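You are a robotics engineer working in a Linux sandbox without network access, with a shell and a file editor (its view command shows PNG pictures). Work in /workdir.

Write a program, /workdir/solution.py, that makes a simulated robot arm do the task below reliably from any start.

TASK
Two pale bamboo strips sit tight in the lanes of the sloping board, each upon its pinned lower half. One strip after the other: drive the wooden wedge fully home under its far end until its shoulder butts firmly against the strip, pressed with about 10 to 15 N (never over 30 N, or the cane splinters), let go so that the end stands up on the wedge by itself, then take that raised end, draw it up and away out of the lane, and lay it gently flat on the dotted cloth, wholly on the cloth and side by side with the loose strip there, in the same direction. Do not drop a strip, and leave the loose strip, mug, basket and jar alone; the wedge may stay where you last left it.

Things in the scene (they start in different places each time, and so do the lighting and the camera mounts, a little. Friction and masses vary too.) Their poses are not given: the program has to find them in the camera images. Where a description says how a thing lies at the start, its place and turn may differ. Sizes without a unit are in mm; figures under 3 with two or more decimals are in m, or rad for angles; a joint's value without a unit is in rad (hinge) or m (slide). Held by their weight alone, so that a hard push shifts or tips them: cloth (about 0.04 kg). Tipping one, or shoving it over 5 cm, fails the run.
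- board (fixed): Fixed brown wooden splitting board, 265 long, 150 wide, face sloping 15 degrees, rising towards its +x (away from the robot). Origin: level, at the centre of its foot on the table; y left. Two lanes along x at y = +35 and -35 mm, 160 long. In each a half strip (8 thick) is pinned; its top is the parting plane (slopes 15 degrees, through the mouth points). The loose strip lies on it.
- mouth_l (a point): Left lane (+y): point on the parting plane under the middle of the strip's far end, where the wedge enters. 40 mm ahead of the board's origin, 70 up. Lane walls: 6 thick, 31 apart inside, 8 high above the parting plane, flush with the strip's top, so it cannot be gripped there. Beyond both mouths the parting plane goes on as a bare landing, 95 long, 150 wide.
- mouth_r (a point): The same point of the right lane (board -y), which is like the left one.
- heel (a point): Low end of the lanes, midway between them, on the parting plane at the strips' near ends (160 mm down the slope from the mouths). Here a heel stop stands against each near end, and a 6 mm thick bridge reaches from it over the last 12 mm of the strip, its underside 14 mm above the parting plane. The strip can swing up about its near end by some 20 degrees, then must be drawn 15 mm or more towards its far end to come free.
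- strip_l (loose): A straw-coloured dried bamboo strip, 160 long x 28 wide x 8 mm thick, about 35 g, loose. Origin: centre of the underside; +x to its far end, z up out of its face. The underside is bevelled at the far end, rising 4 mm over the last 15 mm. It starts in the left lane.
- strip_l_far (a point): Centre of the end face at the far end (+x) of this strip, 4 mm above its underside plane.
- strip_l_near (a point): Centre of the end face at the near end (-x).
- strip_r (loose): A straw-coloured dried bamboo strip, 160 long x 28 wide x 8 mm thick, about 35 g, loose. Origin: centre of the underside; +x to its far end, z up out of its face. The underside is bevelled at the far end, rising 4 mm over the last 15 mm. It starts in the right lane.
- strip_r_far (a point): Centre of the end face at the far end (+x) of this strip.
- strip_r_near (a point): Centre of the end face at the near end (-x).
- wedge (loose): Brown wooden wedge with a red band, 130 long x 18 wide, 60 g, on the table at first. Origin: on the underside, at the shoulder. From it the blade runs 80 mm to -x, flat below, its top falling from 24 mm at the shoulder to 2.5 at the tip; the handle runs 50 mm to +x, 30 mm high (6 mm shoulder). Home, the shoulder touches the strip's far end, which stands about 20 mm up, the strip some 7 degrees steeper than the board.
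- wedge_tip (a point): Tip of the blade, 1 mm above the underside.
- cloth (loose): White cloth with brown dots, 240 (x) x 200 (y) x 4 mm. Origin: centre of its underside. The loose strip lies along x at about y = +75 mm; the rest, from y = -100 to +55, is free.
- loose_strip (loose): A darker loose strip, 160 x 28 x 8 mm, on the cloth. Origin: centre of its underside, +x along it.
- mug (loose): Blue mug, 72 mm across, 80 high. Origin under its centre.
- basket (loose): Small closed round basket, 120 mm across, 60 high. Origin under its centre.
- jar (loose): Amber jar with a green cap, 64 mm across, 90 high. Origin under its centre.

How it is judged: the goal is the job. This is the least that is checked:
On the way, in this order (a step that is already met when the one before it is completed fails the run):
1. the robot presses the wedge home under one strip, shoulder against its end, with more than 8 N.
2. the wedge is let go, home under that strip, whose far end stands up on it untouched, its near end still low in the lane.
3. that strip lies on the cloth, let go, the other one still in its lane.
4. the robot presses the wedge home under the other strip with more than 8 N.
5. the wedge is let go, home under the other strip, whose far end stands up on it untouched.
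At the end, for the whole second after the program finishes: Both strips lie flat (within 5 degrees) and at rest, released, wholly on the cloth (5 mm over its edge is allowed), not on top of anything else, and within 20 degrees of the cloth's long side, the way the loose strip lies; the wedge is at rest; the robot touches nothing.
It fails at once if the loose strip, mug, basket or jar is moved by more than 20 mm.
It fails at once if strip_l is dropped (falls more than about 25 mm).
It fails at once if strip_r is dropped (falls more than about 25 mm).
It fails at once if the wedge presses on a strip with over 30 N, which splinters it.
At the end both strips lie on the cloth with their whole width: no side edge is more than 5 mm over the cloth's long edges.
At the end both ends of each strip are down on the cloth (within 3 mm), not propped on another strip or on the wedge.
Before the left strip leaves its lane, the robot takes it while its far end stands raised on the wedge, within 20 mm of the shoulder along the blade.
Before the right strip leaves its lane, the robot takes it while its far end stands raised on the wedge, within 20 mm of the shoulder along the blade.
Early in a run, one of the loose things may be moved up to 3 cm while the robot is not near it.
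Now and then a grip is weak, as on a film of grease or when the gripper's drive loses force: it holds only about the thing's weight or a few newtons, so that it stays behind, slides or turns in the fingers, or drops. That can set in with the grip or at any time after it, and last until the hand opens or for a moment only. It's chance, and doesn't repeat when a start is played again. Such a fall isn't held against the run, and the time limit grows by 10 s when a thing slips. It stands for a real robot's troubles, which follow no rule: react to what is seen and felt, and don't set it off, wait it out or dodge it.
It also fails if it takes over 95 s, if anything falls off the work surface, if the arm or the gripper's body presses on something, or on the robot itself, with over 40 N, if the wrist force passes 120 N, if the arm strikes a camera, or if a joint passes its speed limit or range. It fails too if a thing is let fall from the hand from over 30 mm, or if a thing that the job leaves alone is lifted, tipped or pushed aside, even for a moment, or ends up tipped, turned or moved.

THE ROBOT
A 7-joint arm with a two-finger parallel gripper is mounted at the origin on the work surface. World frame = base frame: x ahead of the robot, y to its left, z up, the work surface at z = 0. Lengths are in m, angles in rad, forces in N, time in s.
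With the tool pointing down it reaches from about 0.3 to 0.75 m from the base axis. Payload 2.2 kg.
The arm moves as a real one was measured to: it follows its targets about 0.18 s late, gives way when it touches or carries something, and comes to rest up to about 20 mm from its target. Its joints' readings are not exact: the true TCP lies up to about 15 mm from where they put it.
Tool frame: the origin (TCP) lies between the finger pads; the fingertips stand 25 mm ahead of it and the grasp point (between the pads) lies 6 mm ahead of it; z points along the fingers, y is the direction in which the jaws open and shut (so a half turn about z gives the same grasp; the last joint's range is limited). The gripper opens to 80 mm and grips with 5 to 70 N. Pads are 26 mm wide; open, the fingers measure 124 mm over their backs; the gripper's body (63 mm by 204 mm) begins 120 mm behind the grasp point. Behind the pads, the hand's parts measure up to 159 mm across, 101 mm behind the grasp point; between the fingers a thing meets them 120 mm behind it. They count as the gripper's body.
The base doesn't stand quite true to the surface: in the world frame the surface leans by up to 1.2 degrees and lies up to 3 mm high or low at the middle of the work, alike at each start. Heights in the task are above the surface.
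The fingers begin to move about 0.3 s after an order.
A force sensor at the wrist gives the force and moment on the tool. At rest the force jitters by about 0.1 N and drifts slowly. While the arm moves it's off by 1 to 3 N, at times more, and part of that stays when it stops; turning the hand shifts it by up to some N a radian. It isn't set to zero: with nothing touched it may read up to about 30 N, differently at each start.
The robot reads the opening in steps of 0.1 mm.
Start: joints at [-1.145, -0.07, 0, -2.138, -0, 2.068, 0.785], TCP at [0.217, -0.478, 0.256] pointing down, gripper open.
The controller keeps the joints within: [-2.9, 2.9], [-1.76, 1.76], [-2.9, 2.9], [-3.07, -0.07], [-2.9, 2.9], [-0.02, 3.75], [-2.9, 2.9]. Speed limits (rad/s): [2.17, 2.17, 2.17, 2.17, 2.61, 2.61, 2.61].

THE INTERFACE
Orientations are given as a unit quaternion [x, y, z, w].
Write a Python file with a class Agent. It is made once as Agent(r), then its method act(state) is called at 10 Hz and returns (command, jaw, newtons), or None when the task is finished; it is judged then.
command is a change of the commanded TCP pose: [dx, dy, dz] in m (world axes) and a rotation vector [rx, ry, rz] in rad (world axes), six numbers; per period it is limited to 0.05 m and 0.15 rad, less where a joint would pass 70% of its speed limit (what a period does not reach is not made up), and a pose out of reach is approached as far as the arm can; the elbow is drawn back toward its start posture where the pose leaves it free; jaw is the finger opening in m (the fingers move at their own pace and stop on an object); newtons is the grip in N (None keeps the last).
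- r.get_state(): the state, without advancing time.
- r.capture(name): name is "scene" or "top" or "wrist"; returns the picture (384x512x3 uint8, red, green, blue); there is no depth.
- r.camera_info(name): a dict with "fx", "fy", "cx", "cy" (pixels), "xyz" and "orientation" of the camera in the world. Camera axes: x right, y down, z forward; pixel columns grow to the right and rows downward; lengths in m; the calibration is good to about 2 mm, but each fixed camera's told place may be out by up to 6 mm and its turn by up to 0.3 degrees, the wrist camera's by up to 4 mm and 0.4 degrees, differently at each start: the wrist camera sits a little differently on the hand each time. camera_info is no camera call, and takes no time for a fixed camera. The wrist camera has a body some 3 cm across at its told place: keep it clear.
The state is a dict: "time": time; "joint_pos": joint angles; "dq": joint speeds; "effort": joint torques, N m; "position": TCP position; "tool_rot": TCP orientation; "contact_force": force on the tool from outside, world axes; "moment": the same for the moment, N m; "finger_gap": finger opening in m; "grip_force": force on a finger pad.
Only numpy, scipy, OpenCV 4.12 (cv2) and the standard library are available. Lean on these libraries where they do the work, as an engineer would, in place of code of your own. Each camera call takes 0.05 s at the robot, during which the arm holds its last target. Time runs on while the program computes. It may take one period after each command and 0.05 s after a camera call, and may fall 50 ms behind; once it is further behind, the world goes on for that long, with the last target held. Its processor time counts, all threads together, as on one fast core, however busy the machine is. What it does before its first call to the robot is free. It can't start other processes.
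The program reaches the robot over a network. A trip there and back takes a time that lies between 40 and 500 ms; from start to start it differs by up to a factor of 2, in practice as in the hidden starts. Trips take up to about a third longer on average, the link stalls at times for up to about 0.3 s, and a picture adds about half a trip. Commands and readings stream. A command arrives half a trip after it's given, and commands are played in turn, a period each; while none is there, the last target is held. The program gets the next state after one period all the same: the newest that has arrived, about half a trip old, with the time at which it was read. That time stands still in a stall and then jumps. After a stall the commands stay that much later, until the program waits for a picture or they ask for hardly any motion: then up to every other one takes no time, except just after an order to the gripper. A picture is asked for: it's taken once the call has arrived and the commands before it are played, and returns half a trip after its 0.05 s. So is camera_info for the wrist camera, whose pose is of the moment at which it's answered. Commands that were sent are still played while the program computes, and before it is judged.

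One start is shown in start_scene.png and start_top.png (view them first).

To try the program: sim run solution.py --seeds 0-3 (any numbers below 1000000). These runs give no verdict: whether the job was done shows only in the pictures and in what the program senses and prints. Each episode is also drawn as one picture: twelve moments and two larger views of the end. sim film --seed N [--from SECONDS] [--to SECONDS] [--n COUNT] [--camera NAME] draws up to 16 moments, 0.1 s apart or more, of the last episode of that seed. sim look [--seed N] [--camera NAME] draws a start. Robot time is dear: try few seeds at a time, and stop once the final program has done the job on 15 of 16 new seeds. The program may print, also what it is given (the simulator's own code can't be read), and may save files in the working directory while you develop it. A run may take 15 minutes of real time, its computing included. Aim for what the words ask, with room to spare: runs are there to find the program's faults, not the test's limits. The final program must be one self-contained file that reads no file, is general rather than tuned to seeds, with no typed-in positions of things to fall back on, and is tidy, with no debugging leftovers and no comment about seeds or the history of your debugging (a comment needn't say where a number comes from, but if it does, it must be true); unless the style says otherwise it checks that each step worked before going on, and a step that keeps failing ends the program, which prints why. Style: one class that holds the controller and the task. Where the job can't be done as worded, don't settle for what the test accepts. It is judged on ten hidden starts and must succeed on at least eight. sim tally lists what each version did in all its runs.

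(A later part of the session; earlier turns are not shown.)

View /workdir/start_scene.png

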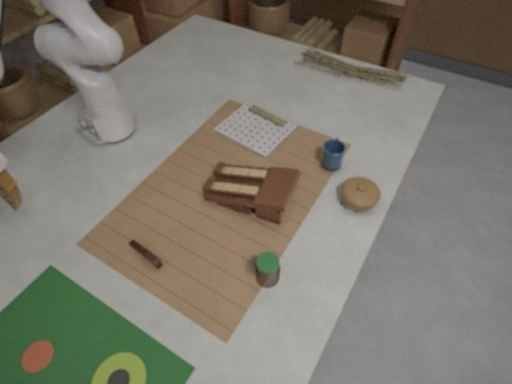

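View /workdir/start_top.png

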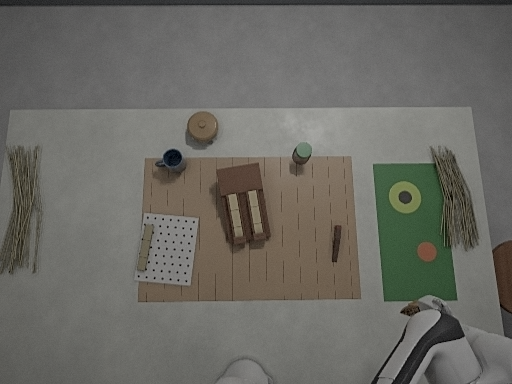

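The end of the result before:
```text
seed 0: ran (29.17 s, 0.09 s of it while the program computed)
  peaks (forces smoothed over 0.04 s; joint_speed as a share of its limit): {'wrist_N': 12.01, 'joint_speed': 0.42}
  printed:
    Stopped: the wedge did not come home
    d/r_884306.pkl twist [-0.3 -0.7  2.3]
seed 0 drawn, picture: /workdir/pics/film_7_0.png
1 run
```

```bash
cd /workdir; python3 show.py 884306 l 2 24; python3 show.py 884306 p
```

View /workdir/m.png

View /workdir/pics/film_7_0.png

```text
2.0 settle/wait                [ -60.7 -358.9   46.7] [-9.8  1.1 33.1 -0.1  1.2 -1.4] [ -0.8   4.8 -10.1] 56.0 0
2.1 settle/wait                [ -65.0 -355.7   19.0] [-14.0   4.1   5.3   0.4   1.4  -0.6] [ -1.8   5.1 -10.0] 56.0 0
2.2 settle/wait                [ -67.7 -352.2    0.3] [-16.6   7.6 -13.4   0.8   1.5   0.1] [-2.8  5.4 -9.9] 56.0 0
2.3 take_wedge/settle          [ -67.7 -350.8   -4.4] [-16.7   9.0 -18.1   0.9   1.6   0.5] [-1.9  5.8 -9.4] 56.0 0
2.4 take_wedge/settle          [ -65.6 -351.3   -3.5] [-14.5   8.6 -17.2   0.7   1.5   0.8] [-1.5  5.5 -8.8] 56.0 0
2.5 take_wedge/settle          [ -63.0 -352.9   -2.0] [-12.1   7.1 -15.6   0.5   1.3   1.0] [-2.1  5.2 -9.3] 56.0 0
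2.6 take_wedge/settle          [ -57.5 -356.8    2.3] [ -6.8   3.4 -11.3   0.0   0.7   1.0] [ -2.3   5.3 -10.0] 56.0 0
2.7 take_wedge/settle          [ -45.2 -364.0   13.7] [ 5.0 -3.6  0.2 -0.7 -0.6  0.8] [-1.0  5.3 -8.7] 56.0 0
2.8 take_wedge/settle          [ -38.6 -367.4   22.8] [11.3 -6.9  9.4 -1.0 -1.4  0.3] [-0.9  4.9 -8.0] 56.0 0
2.9 take_wedge/settle          [ -36.2 -368.6   27.4] [13.5 -8.1 14.1 -1.1 -1.7 -0.1] [-0.6  4.9 -7.9] 56.0 0
3.0 take_wedge/settle          [ -36.7 -368.1   28.6] [13.1 -7.7 15.3 -1.0 -1.6 -0.4] [-0.8  4.7 -8.1] 56.0 0
3.1 take_wedge/settle          [ -42.3 -365.1   26.3] [ 7.7 -4.9 12.9 -0.6 -0.8 -0.7] [-0.2  5.6 -7.3] 56.0 0
3.2 take_wedge/settle          [ -53.8 -359.4   17.9] [-3.2  0.6  4.3  0.1  0.6 -0.9] [-1.6  4.9 -8.2] 56.0 0
3.3 take_wedge/settle          [ -62.1 -355.3    8.9] [-11.0   4.5  -4.8   0.6   1.5  -0.9] [-1.9  5.3 -9.4] 56.0 0
3.4 take_wedge/settle          [ -66.4 -353.1    2.7] [-15.1   6.6 -11.1   0.9   2.1  -0.8] [-2.0  5.3 -9.0] 56.0 0
3.5 take_wedge/settle          [ -66.2 -353.0    0.2] [-14.9   6.6 -13.6   0.8   2.1  -0.5] [-1.8  5.8 -9.0] 56.0 0
3.6 take_wedge/settle          [ -61.2 -355.3    0.9] [-10.3   4.6 -12.7   0.5   1.3  -0.1] [ -2.4   5.6 -10.2] 56.0 0
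3.7 take_wedge/settle          [ -51.9 -359.7    5.6] [-1.4  0.4 -7.9 -0.1  0.1  0.3] [-1.6  5.1 -9.3] 56.0 0
3.8 take_wedge/settle          [ -39.2 -365.7   16.7] [10.7 -5.1  3.4 -0.8 -1.3  0.7] [-0.5  4.8 -8.5] 56.0 0
3.9 take_wedge/settle          [ -32.1 -368.7   25.2] [17.4 -8.0 11.9 -1.3 -2.1  0.8] [-0.5  5.3 -8.1] 56.0 0
4.0 take_wedge/settle          [ -29.7 -368.8   28.8] [19.7 -8.1 15.6 -1.3 -2.4  0.6] [-0.8  5.5 -7.5] 56.0 0
4.1 take_wedge/settle          [ -34.5 -366.1   27.7] [15.2 -5.7 14.4 -0.9 -1.7  0.4] [-0.0  4.9 -7.7] 56.0 0
4.2 take_wedge/settle          [ -42.5 -362.5   23.9] [ 7.6 -2.3 10.4 -0.4 -0.8  0.1] [-0.9  4.9 -8.2] 56.0 0
4.3 take_wedge/settle          [ -53.0 -358.1   16.0] [-2.4  1.9  2.4  0.2  0.3 -0.1] [-1.1  5.3 -8.3] 56.0 0
4.4 take_wedge/settle          [ -61.7 -354.8    6.7] [-10.8   5.0  -7.0   0.7   1.3  -0.4] [-2.3  5.9 -8.9] 56.0 0
4.5 take_wedge/settle          [ -65.8 -353.5    1.4] [-14.6   6.2 -12.4   0.9   1.8  -0.5] [-1.5  5.3 -9.1] 56.0 0
4.6 take_wedge/settle          [ -66.3 -353.5   -0.2] [-15.1   6.2 -13.9   0.9   1.9  -0.6] [-1.9  5.7 -8.6] 56.0 0
4.7 take_wedge/settle          [ -59.2 -356.6    2.0] [ -8.4   3.2 -11.6   0.5   0.9  -0.5] [-2.0  5.1 -8.8] 56.0 0
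4.8 take_wedge/settle          [ -46.2 -362.3   10.1] [ 4.0 -2.2 -3.3 -0.2 -0.6 -0.2] [-1.1  4.5 -8.9] 56.0 0
4.9 take_wedge/settle          [ -36.2 -366.6   20.0] [13.5 -6.1  6.7 -0.8 -1.6  0.1] [-0.2  4.9 -8.0] 56.0 0
5.0 take_wedge/settle          [ -31.1 -368.7   26.7] [18.4 -8.1 13.5 -1.1 -2.2  0.4] [-0.9  4.9 -7.8] 56.0 0
5.1 take_wedge/settle          [ -31.4 -368.6   28.3] [18.1 -8.0 15.0 -1.2 -2.1  0.5] [-1.1  4.9 -7.9] 56.0 0
5.2 take_wedge/settle          [ -38.0 -366.0   26.0] [11.9 -5.5 12.6 -0.8 -1.2  0.5] [-1.0  4.5 -8.5] 56.0 0
5.5 take_wedge/move            [ -63.1 -355.3    5.6] [-12.0   5.2  -2.4   0.4   1.6  -0.7] [-1.8  4.8 -8.4] 56.0 0
5.6 take_wedge/move            [ -66.1 -354.2    1.4] [-14.9   7.7   5.7   0.1   2.0  -2.5] [-2.0  5.5 -8.6] 56.0 0
5.7 take_wedge/move            [ -66.7 -354.3    0.6] [-15.4   9.2  17.3  -0.3   2.0  -4.2] [-2.1  5.4 -8.6] 56.0 0
5.8 take_wedge/move            [ -57.6 -358.7    2.7] [-6.9  5.7 25.2 -0.9  0.7 -4.0] [-1.0  5.0 -8.0] 56.0 0
5.9 settle/wait                [ -49.9 -362.5    4.2] [ 0.4  2.2 26.8 -1.0 -0.3 -2.8] [-0.7  4.2 -6.9] 56.0 0
6.0 settle/wait                [ -44.8 -365.5   -0.5] [ 5.2 -0.8 22.3 -0.8 -1.0 -1.1] [-1.3  5.5 -7.5] 56.0 0
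6.1 settle/wait                [ -44.0 -366.6   -8.4] [ 6.0 -1.9 14.3 -0.6 -1.1 -0.2] [-1.0  5.4 -8.3] 56.0 0
6.2 take_wedge/settle          [ -46.2 -366.7  -16.4] [ 4.0 -2.0  6.3 -0.4 -0.7 -0.1] [-1.3  4.6 -8.7] 56.0 0
6.3 take_wedge/settle          [ -48.5 -366.4  -21.4] [ 1.9 -1.8  1.2 -0.3 -0.4 -0.1] [-1.6  5.1 -8.5] 56.0 0
6.4 take_wedge/settle          [ -49.4 -366.2  -22.9] [ 1.0 -1.6 -0.3 -0.3 -0.2 -0.1] [-1.3  5.4 -8.6] 56.0 0
6.7 take_wedge/move            [ -49.5 -365.8  -23.1] [ 1.3 -0.9  2.3 -0.4 -0.1 -0.0] [-1.0  5.4 -8.3] 56.0 0
6.8 take_wedge/move            [ -49.4 -365.2  -23.2] [ 2.3  0.3  8.7 -0.3 -0.1 -0.0] [-1.6  5.4 -8.3] 56.0 0
6.9 take_wedge/move            [ -49.2 -364.8  -23.2] [ 3.5  1.4 16.3 -0.3 -0.1 -0.0] [-1.7  5.6 -8.4] 56.0 0
7.0 take_wedge/move            [ -48.3 -365.2  -22.9] [ 5.2  1.5 23.1 -0.4 -0.3 -0.1] [-1.5  5.4 -8.2] 56.0 0
7.1 take_wedge/move            [ -46.6 -366.1  -24.2] [ 7.2  1.0 24.6 -0.5 -0.6 -0.1] [-1.6  5.5 -7.5] 55.3 0
7.2 settle/wait                [ -46.5 -366.8  -28.7] [ 7.2  0.3 20.0 -0.5 -0.7  0.1] [-1.0  5.7 -7.6] 47.5 0
7.3 settle/wait                [ -48.2 -367.5  -35.8] [ 5.5 -0.4 12.9 -0.4 -0.7  0.3] [-1.6  4.9 -8.6] 41.1 0
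7.4 settle/wait                [ -50.8 -367.7  -42.4] [ 3.0 -0.7  6.4 -0.3 -0.5  0.3] [-0.9  5.0 -8.7] 40.2 0
7.5 take_wedge/settle          [ -54.6 -367.1  -47.4] [-0.6 -0.1  1.3 -0.2 -0.0  0.2] [-1.3  5.5 -9.1] 40.0 0
7.6 take_wedge/settle          [ -56.3 -366.7  -49.5] [-2.3  0.2 -0.8 -0.1  0.2  0.2] [-1.3  5.7 -9.0] 40.0 0
7.7 take_wedge/settle          [ -56.4 -366.7  -49.7] [-2.3  0.2 -1.0 -0.1  0.1  0.1] [-1.2  5.5 -8.4] 40.0 0
7.8 take_wedge/close_on        [ -55.8 -366.8  -49.4] [-1.8  0.1 -0.7 -0.0  0.1  0.0] [-1.1  5.8 -8.6] 40.0 0
7.9 take_wedge/close_on        [ -55.2 -366.9  -49.2] [-1.2 -0.0 -0.5 -0.0  0.0 -0.0] [-1.0  5.5 -8.3] 40.0 0
8.0 take_wedge/close_on        [ -54.7 -367.0  -48.9] [-0.7 -0.1 -0.2 -0.0 -0.1 -0.1] [-1.2  5.3 -8.5] 40.0 0
8.1 take_wedge/close_on        [ -54.1 -367.1  -48.7] [-0.2 -0.3  0.0 -0.0 -0.1 -0.1] [-1.1  5.7 -8.3] 40.0 0
8.2 take_wedge/close_on        [ -53.7 -367.3  -48.5] [ 0.2 -0.4  0.2 -0.0 -0.2 -0.1] [-1.1  5.5 -8.3] 39.9 0
8.3 take_wedge/close_on        [ -53.4 -367.3  -48.3] [ 0.5 -0.5  0.4 -0.0 -0.2 -0.1] [-1.3  5.3 -8.3] 33.8 0
8.4 take_wedge/close_on        [ -53.4 -367.4  -48.2] [ 0.6 -0.5  0.5  0.0 -0.2 -0.1] [-1.3  5.1 -8.1] 23.4 0
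8.5 bring_wedge/move           [ -53.4 -367.4  -48.1] [-0.8 -0.6 -4.6  0.0 -0.2 -0.1] [-1.3  5.2 -8.3] 15.7 60
8.6 bring_wedge/move           [ -53.4 -367.4  -48.1] [ -4.8  -0.5 -19.2  -0.0  -0.1  -0.0] [-1.2  5.2 -8.4] 15.7 60
8.7 bring_wedge/move           [ -53.2 -367.5  -48.0] [-10.6  -0.6 -41.8  -0.0  -0.1   0.0] [-2.2  5.3 -9.6] 15.7 60
8.8 bring_wedge/move           [ -48.9 -368.8  -45.4] [-14.4  -1.8 -68.6  -0.2  -0.5   0.1] [ -0.9   5.4 -10.4] 15.7 60
8.9 bring_wedge/move           [ -43.2 -369.6  -35.6] [-16.7  -7.1 -89.9  -0.3  -0.6   0.0] [-1.3  4.5 -9.9] 15.7 60
9.0 bring_wedge/move           [ -42.6 -367.9  -21.1] [-14.3 -45.4 -81.5  -0.1   1.6  -0.5] [-1.6  4.5 -9.4] 15.7 60
9.1 bring_wedge/move           [ -41.8 -365.8   -0.6] [-11.4 -86.0 -67.6   0.1   4.1  -1.0] [-2.4  4.4 -9.8] 15.7 60
9.2 bring_wedge/move           [ -36.3 -362.4   26.2] [  -4.0 -126.6  -47.5    0.3    5.9   -1.7] [-3.0  2.6 -9.4] 15.7 60
9.3 bring_wedge/move           [ -22.5 -352.3   49.3] [  12.8 -160.4  -24.1   -0.1    6.1   -2.2] [-0.5  1.5 -7.6] 15.7 60
9.4 bring_wedge/move           [ -10.6 -322.5   65.1] [  28.5 -173.1   -4.2   -0.3    5.9   -2.4] [-0.5  2.4 -7.2] 15.7 60
9.4 bring_wedge/move           [  -6.1 -293.5   70.3] [  36.8 -183.9    4.8   -0.4    6.3   -2.5] [-0.1  4.1 -7.4] 15.7 60
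9.6 bring_wedge/move           [  -4.8 -226.7   73.2] [  41.0 -153.0   11.1   -0.1    5.6   -2.1] [-0.1  5.7 -8.7] 15.7 60
9.7 bring_wedge/move           [  -9.1 -177.0   71.5] [  39.2 -133.6   12.3    0.2    5.2   -2.0] [-0.2  5.6 -8.8] 15.7 60
9.8 bring_wedge/move           [ -16.4 -129.4   67.7] [  33.7 -109.4   10.8    0.7    4.5   -2.0] [-1.4  6.3 -9.2] 15.7 60
9.9 bring_wedge/move           [-26.9 -86.1  63.3] [ 24.3 -81.0   7.7   0.3   3.7  -1.1] [-2.9  6.1 -9.2] 15.7 60
10.0 bring_wedge/move           [-35.5 -53.3  59.9] [ 15.7 -53.3   4.9  -0.1   2.8  -0.3] [-3.4  7.5 -9.9] 15.7 60
10.1 settle/wait                [-41.3 -28.6  57.6] [  9.4 -28.5   2.6  -0.2   1.8   0.2] [-2.0  7.2 -9.4] 15.7 60
10.2 settle/wait                [-46.0  -7.2  55.8] [ 4.4 -7.1  0.8 -0.1  0.9  0.5] [-2.5  7.2 -9.1] 15.7 60
10.3 settle/wait                [-48.3   3.5  54.8] [ 1.9  3.5 -0.2  0.0  0.5  0.7] [-2.0  6.0 -9.5] 15.7 60
10.4 bring_wedge/settle         [-49.3   7.7  54.3] [ 0.8  7.6 -0.7  0.1  0.3  0.7] [-1.9  5.9 -9.3] 15.7 60
10.7 bring_wedge/move           [-53.3   2.5  48.3] [-3.8  0.5  0.3 -0.0  0.1  0.0] [-1.0  5.2 -8.9] 15.7 60
10.8 bring_wedge/move           [-52.9  -1.0  48.3] [-19.3  -6.0   1.9  -0.2   0.1  -0.9] [-1.7  4.8 -8.9] 15.7 60
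10.9 bring_wedge/move           [-52.7  -3.0  48.3] [-39.7 -12.0   3.9  -0.3   0.2  -1.8] [-1.7  5.0 -9.0] 15.7 60
11.0 bring_wedge/move           [-52.0  -2.2  48.3] [-59.6 -15.3   6.0  -0.3   0.3  -2.5] [-2.2  4.6 -9.5] 15.7 60
11.1 bring_wedge/move           [-45.7   2.2  48.6] [-69.2 -13.9   8.0  -0.3   0.4  -2.0] [ -3.0   4.4 -10.1] 15.7 60
11.2 bring_wedge/move           [-31.7   8.5  49.2] [-61.6  -8.9   9.2  -0.1   0.3  -1.2] [-3.0  5.5 -9.8] 15.7 60
11.3 settle/wait                [-14.5  13.9  49.1] [-44.4  -3.6   9.1  -0.0   0.1  -0.3] [-2.1  5.3 -8.6] 15.7 60
11.4 settle/wait                [  4.4  18.2  47.4] [-25.6   0.7   7.4   0.1  -0.0   0.4] [-0.4  5.0 -8.9] 15.7 60
11.5 settle/wait                [ 19.2  20.6  43.7] [-10.8   3.0   3.7   0.2  -0.1   0.8] [-0.6  5.5 -9.9] 15.7 60
11.6 bring_wedge/settle         [ 25.7  21.0  39.9] [-4.4  3.4 -0.1  0.2 -0.1  1.0] [-0.8  5.5 -9.7] 15.7 60
11.7 bring_wedge/settle         [ 27.4  20.6  37.4] [-2.6  3.1 -2.6  0.1 -0.0  1.0] [-1.2  4.8 -9.5] 15.7 60
11.9 bring_wedge/move           [ 28.5  19.7  37.8] [-6.1 -2.0 -3.2 -0.4  0.1  0.9] [-0.8  5.2 -9.8] 15.7 60
12.0 bring_wedge/move           [ 29.2  17.7  38.1] [-17.5  -5.8  -2.2  -0.5   0.5   0.7] [-1.4  4.6 -9.8] 15.7 60
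12.2 bring_wedge/move           [ 29.9  16.5  38.4] [-34.1  -9.6  -0.9  -0.6   1.1   0.6] [-1.3  5.0 -9.7] 15.7 60
12.2 bring_wedge/move           [ 31.2  17.1  39.2] [-52.5 -12.0   1.0  -0.5   1.7   0.4] [-2.3  5.3 -9.4] 15.7 60
12.3 bring_wedge/move           [ 37.0  19.1  40.7] [-66.6 -13.1   3.7  -0.6   2.2   0.4] [-2.4  5.4 -8.9] 15.7 60
12.4 bring_wedge/move           [ 48.5  21.9  42.3] [-72.4 -12.9   6.3  -0.6   2.4   0.5] [-2.7  5.7 -8.7] 15.7 60
12.6 bring_wedge/move           [ 66.1  24.5  43.0] [-50.6 -10.2  18.6  -0.6   1.7   0.4] [-1.8  5.9 -8.4] 15.7 60
12.7 bring_wedge/move           [ 84.4  26.5  42.3] [-31.0  -8.2  22.2  -0.7   1.1   0.3] [-1.3  5.4 -8.9] 15.7 60
12.8 settle/wait                [ 101.9   28.4   40.0] [-13.8  -6.3  19.9  -0.7   0.5   0.1] [-0.1  5.0 -7.1] 15.7 60
12.8 settle/wait                [ 106.4   29.9   29.8] [-9.2 -4.8  9.7 -0.7  0.6  0.2] [-0.7  5.2 -8.2] 15.7 60
12.9 settle/wait                [ 101.5   30.5   15.9] [-13.9  -4.2  -4.1  -0.8   1.2   0.3] [ -1.6   4.9 -10.2] 15.7 60
13.1 bring_wedge/settle         [ 100.5   31.1    6.3] [-14.8  -3.5 -13.7  -0.8   1.2   0.4] [-0.5  4.7 -5.1] 15.7 60
13.1 bring_wedge/settle         [ 101.4   31.7    6.6] [-14.0  -3.0 -13.4  -0.6   1.1   0.1] [-3.0  4.4 -7.0] 15.7 60
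13.2 bring_wedge/settle         [ 107.2   33.1   10.9] [-8.4 -1.7 -9.2 -0.3  0.6 -0.2] [-1.8  5.2 -9.6] 15.7 60
13.3 bring_wedge/settle         [ 113.5   34.1   15.5] [-2.4 -0.9 -4.6 -0.0 -0.0 -0.4] [-1.0  5.2 -8.8] 15.7 60
13.4 bring_wedge/settle         [ 117.0   34.8   18.1] [ 1.0 -0.2 -2.0  0.1 -0.4 -0.5] [-2.1  5.7 -8.9] 15.7 60
13.5 bring_wedge/settle         [ 119.7   35.6   20.2] [ 3.5  0.5  0.1  0.2 -0.7 -0.6] [-1.9  5.8 -9.5] 15.7 60
13.6 bring_wedge/settle         [ 122.4   36.6   22.4] [ 6.1  1.5  2.3  0.3 -0.9 -0.6] [-1.6  4.7 -9.7] 15.7 60
13.7 bring_wedge/settle         [ 124.7   37.5   24.8] [ 8.3  2.4  4.7  0.4 -1.1 -0.5] [-1.2  5.2 -9.4] 15.7 60
13.8 bring_wedge/settle         [ 125.6   38.0   26.8] [ 9.2  2.8  6.7  0.5 -1.2 -0.4] [-1.2  5.1 -9.0] 15.7 60
13.9 bring_wedge/settle         [ 124.0   37.6   27.0] [ 7.8  2.5  6.9  0.3 -0.9 -0.2] [-1.9  5.2 -8.7] 15.7 60
14.0 bring_wedge/settle         [ 119.2   36.6   24.5] [ 3.2  1.6  4.4  0.1 -0.1  0.0] [-1.4  5.6 -9.1] 15.7 60
14.2 bring_wedge/settle         [ 113.6   35.6   20.7] [-2.1  0.6  0.6 -0.2  0.6  0.3] [-1.9  5.8 -9.5] 15.7 60
14.2 bring_wedge/settle         [ 110.5   34.7   18.4] [-5.0 -0.2 -1.7 -0.4  0.9  0.5] [-1.7  5.2 -9.6] 15.7 60
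14.5 bring_wedge/touch_down     [ 112.7   34.1   18.7] [-3.0 -0.7  0.2 -0.3  0.4  0.5] [ 0.0  0.0  0.0] 15.7 60
14.6 bring_wedge/touch_down     [ 113.5   34.2   19.0] [-2.2 -0.7  1.9 -0.2  0.3  0.3] [-0.3 -0.4 -0.6] 15.7 60
14.7 bring_wedge/touch_down     [ 113.7   34.2   19.0] [-2.1 -0.8  3.5 -0.2  0.3  0.2] [-0.5 -0.2 -0.7] 15.7 60
14.8 bring_wedge/touch_down     [ 112.8   34.2   17.5] [-2.9 -0.8  3.4 -0.1  0.4  0.1] [-0.6 -0.2 -0.4] 15.7 60
14.9 bring_wedge/touch_down     [ 112.8   34.2   15.1] [-2.9 -0.8  2.6  0.0  0.3 -0.1] [-0.3 -0.1 -0.9] 15.7 60
15.0 bring_wedge/touch_down     [ 115.0   34.2   14.7] [-0.9 -0.8  3.6  0.1 -0.0 -0.2] [-0.7 -0.2 -0.4] 15.7 60
15.1 bring_wedge/touch_down     [ 116.5   34.1   15.1] [ 0.5 -1.0  5.6  0.1 -0.3 -0.3] [-0.7 -0.0 -0.0] 15.7 60
15.2 bring_wedge/touch_down     [ 117.7   33.9   15.4] [ 1.6 -1.1  7.3  0.1 -0.4 -0.3] [-0.1 -0.3 -0.2] 15.7 60
15.3 bring_wedge/touch_down     [ 118.0   33.9   14.6] [ 1.9 -1.1  8.1  0.0 -0.4 -0.2] [-0.5 -0.3 -0.4] 15.7 60
15.4 bring_wedge/touch_down     [ 118.0   34.3   13.4] [ 1.9 -0.7  8.4 -0.0 -0.4 -0.2] [-0.2 -0.2 -0.5] 15.7 60
15.5 bring_wedge/touch_down     [ 117.5   34.7   11.7] [ 1.5 -0.3  8.1 -0.1 -0.3 -0.1] [-0.5 -0.4 -0.5] 15.7 60
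15.6 bring_wedge/touch_down     [ 116.9   35.0    9.8] [ 0.9  0.1  7.8 -0.2 -0.2 -0.1] [ 0.2  0.0 -0.7] 15.7 60
15.7 drive_wedge                [ 117.0   35.1    8.9] [ 3.0  0.2  0.1 -0.2 -0.2 -0.0] [-0.7 -0.2  2.3] 15.7 60
15.8 drive_wedge                [ 117.0   35.2    8.9] [ 5.0  0.3  0.2 -0.2 -0.2 -0.0] [-1.1  0.0  2.4] 15.7 60
15.9 drive_wedge                [ 117.0   35.2    8.9] [ 7.0  0.3  0.3 -0.2 -0.2 -0.1] [-0.9 -0.1  2.4] 15.7 60
16.0 drive_wedge                [ 117.3   35.2    9.5] [ 9.3  0.2  1.2 -0.1 -0.2 -0.2] [-0.1 -0.1  0.3] 15.7 60
16.1 drive_wedge                [ 117.8   35.7   10.7] [11.8  0.7  2.7  0.0 -0.3 -0.4] [-0.2  0.1 -0.4] 15.7 60
16.2 drive_wedge                [ 117.2   36.3   11.0] [13.1  1.3  3.4  0.1 -0.3 -0.4] [-0.1  0.1 -0.3] 15.7 60
16.3 drive_wedge                [ 115.7   36.6   10.6] [13.6  1.6  3.4  0.1 -0.4 -0.3] [-0.3 -0.0 -0.0] 15.7 60
16.4 drive_wedge                [ 114.4   36.8   10.1] [14.4  1.7  3.3  0.1 -0.4 -0.3] [-0.7 -0.4 -0.3] 15.7 60
16.5 drive_wedge                [ 112.7   37.0   10.0] [14.6  2.0  3.5  0.0 -0.5 -0.2] [ 0.4  0.2  0.3] 15.7 60
16.6 drive_wedge                [ 110.8   37.0   10.1] [14.7  2.0  4.0 -0.0 -0.5 -0.1] [-0.1  0.3 -0.1] 15.7 60
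16.7 drive_wedge                [ 108.9   37.1   10.0] [14.8  2.1  4.1 -0.0 -0.5 -0.1] [ 0.2  0.2  0.7] 15.7 60
16.8 drive_wedge                [ 107.5   37.0   10.1] [18.3  2.0  4.6 -0.1 -0.6 -0.0] [ 0.3  0.2  0.3] 15.7 60
16.9 drive_wedge                [ 105.6   36.8   10.0] [21.4  1.9  5.0 -0.1 -0.7  0.0] [ 0.9 -0.3  0.7] 15.7 60
17.0 drive_wedge                [ 104.0   36.6   10.1] [24.6  1.6  5.7 -0.1 -1.0  0.0] [ 0.7 -0.1  1.5] 15.7 60
17.1 drive_wedge                [ 101.7   36.1   10.1] [27.0  1.1  6.3 -0.1 -1.4  0.1] [ 1.1  0.4  2.0] 15.7 60
17.2 drive_wedge                [ 98.6  35.8  10.1] [28.8  0.8  7.0 -0.1 -1.6  0.1] [ 1.0 -0.4  1.6] 15.7 60
17.3 drive_wedge                [ 93.5  35.8   9.7] [28.6  0.8  7.3 -0.0 -1.7  0.1] [ 1.0 -0.4  1.2] 15.7 60
17.4 drive_wedge                [ 89.5  35.9   9.4] [29.6  0.9  7.6  0.1 -1.7 -0.2] [ 0.8 -0.3  1.2] 15.7 60
17.5 drive_wedge                [ 84.3  36.0   8.8] [29.3  0.8  7.8  0.3 -1.7 -0.5] [ 0.8 -0.1  0.6] 15.7 60
17.6 drive_wedge                [ 79.5  36.1   8.4] [29.4  0.9  7.9  0.4 -1.7 -0.5] [ 0.9  0.3  1.2] 15.7 60
17.7 drive_wedge                [ 74.6  36.5   7.9] [29.5  1.3  8.1  0.4 -1.7 -0.5] [ 0.8  0.2  1.9] 15.7 60
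17.8 drive_wedge                [ 69.7  37.3   7.4] [29.6  2.1  7.9  0.4 -1.6 -0.3] [ 1.3  0.2  2.2] 15.7 60
17.9 drive_wedge                [ 64.6  38.5   6.9] [29.7  3.3  7.5  0.5 -1.3 -0.2] [ 1.6  0.1  2.6] 15.7 60
18.0 drive_wedge                [ 59.5  39.4   6.5] [28.0  4.3  7.0  0.4 -1.1 -0.0] [ 1.6  0.1  2.6] 15.7 60
18.1 drive_wedge                [ 55.0  39.3   6.1] [25.7  4.2  6.8  0.4 -0.9  0.1] [ 1.4  0.4  2.5] 15.7 60
18.2 drive_wedge                [ 51.1  37.8   6.1] [23.2  2.7  6.8  0.3 -0.9  0.1] [ 1.2 -0.4  2.6] 15.7 60
18.3 drive_wedge                [ 46.9  35.7   6.1] [20.0  0.6  6.8  0.2 -0.9  0.0] [ 1.6 -0.3  2.6] 15.7 60
18.4 drive_wedge                [ 43.6  34.4   6.0] [17.7 -0.7  6.7  0.2 -0.8 -0.0] [ 1.3 -0.2  3.1] 15.7 60
18.5 drive_wedge                [ 39.9  33.5   5.7] [15.1 -1.5  6.4  0.1 -0.7  0.0] [ 1.5  0.1  3.0] 15.7 60
18.6 drive_wedge                [ 37.2  33.3   5.4] [13.4 -1.8  6.1  0.1 -0.5  0.0] [ 1.3  0.1  2.8] 15.7 60
18.7 drive_wedge                [ 35.5  33.3   5.4] [12.8 -1.7  6.1  0.1 -0.4  0.1] [ 1.3 -0.1  2.8] 15.7 60
18.8 drive_wedge                [ 34.2  33.7   5.4] [12.6 -1.4  6.2  0.1 -0.3  0.1] [ 1.3 -0.1  2.6] 15.7 60
18.9 drive_wedge                [ 33.3  34.1   5.4] [12.6 -0.9  6.2  0.1 -0.3  0.2] [ 2.0 -0.7  2.6] 15.7 60
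19.0 drive_wedge                [ 32.1  34.6   5.4] [12.4 -0.5  6.3  0.1 -0.3  0.2] [ 1.8 -0.7  2.6] 15.7 60
19.1 drive_wedge                [ 31.0  35.0   5.4] [12.3 -0.1  6.3  0.1 -0.4  0.2] [ 1.8 -0.7  2.7] 15.7 60
19.2 drive_wedge                [ 30.2  35.3   5.4] [12.5  0.2  6.4  0.1 -0.4  0.2] [ 1.8 -0.2  3.0] 15.7 60
19.3 drive_wedge                [ 29.0  35.6   5.4] [12.3  0.6  6.4  0.1 -0.4  0.1] [ 1.4 -0.5  2.4] 15.7 60
19.4 drive_wedge                [ 28.1  35.8   5.4] [12.4  0.8  6.5  0.1 -0.4  0.1] [ 1.6 -0.3  2.7] 15.7 60
19.5 drive_wedge                [ 27.2  36.0   5.4] [12.5  0.9  6.5  0.1 -0.4  0.1] [ 1.9 -0.4  2.7] 15.7 60
19.6 drive_wedge                [ 26.1  36.2   5.4] [12.4  1.1  6.5  0.1 -0.4  0.0] [ 1.9  0.3  3.1] 15.7 60
19.7 drive_wedge                [ 25.2  36.2   5.4] [12.5  1.2  6.5  0.2 -0.4 -0.0] [ 1.8 -0.1  3.2] 15.7 60
19.8 drive_wedge                [ 24.2  36.3   5.4] [12.5  1.2  6.5  0.2 -0.4 -0.0] [ 1.8 -0.1  2.9] 15.7 60
19.9 drive_wedge                [ 23.3  36.3   5.4] [12.6  1.2  6.5  0.2 -0.4 -0.1] [ 1.8  0.1  3.0] 15.7 60
20.0 drive_wedge                [ 22.3  36.3   5.4] [12.5  1.2  6.5  0.2 -0.4 -0.1] [ 1.7  0.2  3.3] 15.7 60
20.1 drive_wedge                [ 21.4  36.2   5.4] [12.7  1.2  6.4  0.2 -0.4 -0.1] [ 1.9  0.3  3.2] 15.7 60
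20.2 drive_wedge                [ 20.4  36.2   5.4] [12.6  1.1  6.4  0.2 -0.4 -0.0] [ 1.7  0.1  3.1] 15.7 60
20.3 drive_wedge                [ 19.4  36.1   5.4] [12.6  1.0  6.5  0.2 -0.4 -0.0] [ 2.7 -0.0  2.0] 15.7 60
20.4 drive_wedge                [ 19.4  36.1   5.4] [13.5  1.0  6.6  0.2 -0.5 -0.0] [ 3.1  0.3  2.7] 15.7 60
20.5 drive_wedge                [ 19.4  36.1   5.6] [14.2  1.0  6.8  0.2 -0.6 -0.0] [ 3.5  0.2  2.5] 15.7 60
20.6 drive_wedge                [ 19.3  36.1   5.7] [15.0  1.0  7.0  0.2 -0.7 -0.0] [ 3.8  0.2  2.3] 15.7 60
20.7 drive_wedge                [ 19.3  36.1   5.8] [15.7  1.0  7.3  0.2 -0.8 -0.0] [ 3.9  0.5  2.2] 15.7 60
20.8 drive_wedge                [ 19.3  36.1   6.0] [16.4  1.0  7.5  0.2 -0.9 -0.0] [ 4.4  0.4  2.5] 15.7 60
20.9 drive_wedge                [ 19.2  36.2   6.1] [17.1  1.0  7.7  0.3 -1.0  0.0] [ 4.5  0.4  2.4] 15.7 60
21.0 drive_wedge                [ 19.2  36.2   6.3] [17.8  1.1  7.9  0.3 -1.0  0.0] [ 4.5  0.5  2.4] 15.7 60
21.1 drive_wedge                [ 19.2  36.2   6.5] [18.6  1.1  8.2  0.3 -1.1  0.0] [ 4.4  0.5  2.1] 15.7 60
21.2 drive_wedge                [ 19.2  36.2   6.6] [19.4  1.0  8.5  0.3 -1.2  0.0] [ 4.5  0.4  2.0] 15.7 60
21.3 drive_wedge                [ 19.2  36.2   6.7] [20.1  1.1  8.7  0.3 -1.2  0.0] [ 4.7  0.5  2.1] 15.7 60
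21.4 drive_wedge                [ 19.2  36.2   6.9] [20.7  1.1  8.9  0.3 -1.3  0.1] [ 4.8  0.6  2.2] 15.7 60
21.5 drive_wedge                [ 19.2  36.3   7.0] [21.4  1.1  9.1  0.3 -1.4  0.1] [ 5.0  0.5  2.2] 15.7 60
21.6 drive_wedge                [ 19.1  36.3   7.0] [22.0  1.2  9.3  0.3 -1.5  0.1] [ 5.4  0.4  2.2] 15.7 60
21.7 drive_wedge                [ 19.1  36.3   7.0] [22.6  1.1  9.2  0.4 -1.5  0.0] [ 5.9  0.5  2.9] 15.7 60
21.8 drive_wedge                [ 19.1  36.1   6.9] [23.1  1.0  9.0  0.4 -1.5 -0.0] [ 6.4  0.7  3.8] 15.7 60
21.9 drive_wedge                [ 19.0  36.0   6.8] [23.6  0.8  8.7  0.4 -1.6 -0.1] [ 7.1  0.4  4.7] 15.7 60
22.0 drive_wedge                [ 19.0  36.0   6.7] [24.0  0.8  8.4  0.4 -1.6 -0.2] [ 7.7  0.2  5.2] 15.7 60
22.1 drive_wedge                [ 19.0  36.0   6.7] [24.5  0.8  8.1  0.4 -1.6 -0.2] [ 8.0  0.2  5.3] 15.7 60
22.1 drive_wedge                [ 19.0  36.0   6.7] [25.0  0.8  7.8  0.4 -1.6 -0.2] [ 7.7  0.2  5.2] 15.7 60
22.1 drive_wedge                [ 19.0  36.0   6.7] [25.0  0.8  7.8  0.4 -1.6 -0.2] [ 7.7  0.2  5.2] 15.7 60
22.4 drive_wedge                [ 19.0  36.0   6.8] [25.4  0.8  7.7  0.4 -1.6 -0.2] [ 7.8  0.4  4.9] 15.7 60
22.5 drive_wedge                [ 19.0  36.0   6.8] [25.9  0.8  7.5  0.4 -1.6 -0.2] [ 7.8  0.1  4.7] 15.7 60
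22.6 drive_wedge                [ 18.9  36.0   6.8] [26.3  0.8  7.4  0.4 -1.6 -0.2] [ 7.9  0.2  4.4] 15.7 60
22.7 drive_wedge                [ 18.9  36.0   6.9] [26.8  0.8  7.2  0.4 -1.6 -0.2] [ 8.0  0.2  4.5] 15.7 60
22.8 drive_wedge                [ 18.9  36.0   7.0] [27.1  0.9  7.2  0.4 -1.7 -0.2] [ 8.4  0.1  4.3] 15.7 60
22.9 drive_wedge                [ 18.9  36.1   7.0] [27.5  0.9  7.1  0.4 -1.7 -0.2] [ 8.5  0.0  4.5] 15.7 60
23.0 drive_wedge                [ 18.9  36.1   7.1] [27.9  0.9  6.9  0.4 -1.7 -0.2] [ 8.5 -0.4  4.5] 15.7 60
23.1 drive_wedge                [ 18.9  36.1   7.2] [28.2  0.9  6.9  0.5 -1.8 -0.2] [ 8.7 -0.4  4.2] 15.7 60
23.2 drive_wedge                [ 18.9  36.1   7.3] [28.6  0.9  6.8  0.5 -1.8 -0.2] [ 8.8 -0.6  4.3] 15.7 60
23.3 drive_wedge                [ 18.8  36.2   7.3] [28.9  0.9  6.8  0.5 -1.8 -0.2] [ 8.9 -0.5  4.0] 15.7 60
23.4 drive_wedge                [ 18.8  36.2   7.4] [29.3  1.0  6.7  0.5 -1.9 -0.2] [ 8.9 -0.5  3.9] 15.7 60
23.5 drive_wedge                [ 18.8  36.2   7.5] [29.6  1.0  6.6  0.5 -1.9 -0.2] [ 9.1 -0.7  4.0] 15.7 60
23.6 drive_wedge                [ 18.8  36.2   7.5] [29.9  1.0  6.7  0.5 -1.9 -0.2] [ 9.3 -1.0  3.7] 15.7 60
23.7 drive_wedge                [ 18.8  36.2   7.6] [30.2  1.0  6.6  0.5 -2.0 -0.2] [ 9.3 -1.2  3.9] 15.7 60
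23.8 drive_wedge                [ 18.8  36.3   7.6] [30.6  1.0  6.5  0.5 -2.0 -0.2] [ 9.4 -1.2  3.9] 15.7 60
23.9 drive_wedge                [ 18.8  36.3   7.7] [30.8  1.1  6.5  0.5 -2.0 -0.2] [ 9.5 -1.1  3.5] 15.7 60
1 0.0 calibrate 0.83 [-1.6  3.5 -0.2] [-0.1 -0.0  0.3]
2 5.5 see_wedge 0.90 [ 518.2 -387.9   -4.9] [-16.0   0.0   0.0]
3 6.7 see_wedge 0.91 [ 521.0 -391.0    1.0] [-15.8   0.1  -0.0]
4 10.7 see_board 0.92 [661.7 -44.8  78.2] [ -8.7 -15.5  -0.7]
5 11.9 see_board 0.75 [661.4 -48.4  77.1] [ -8.7 -15.5  -0.7]
```

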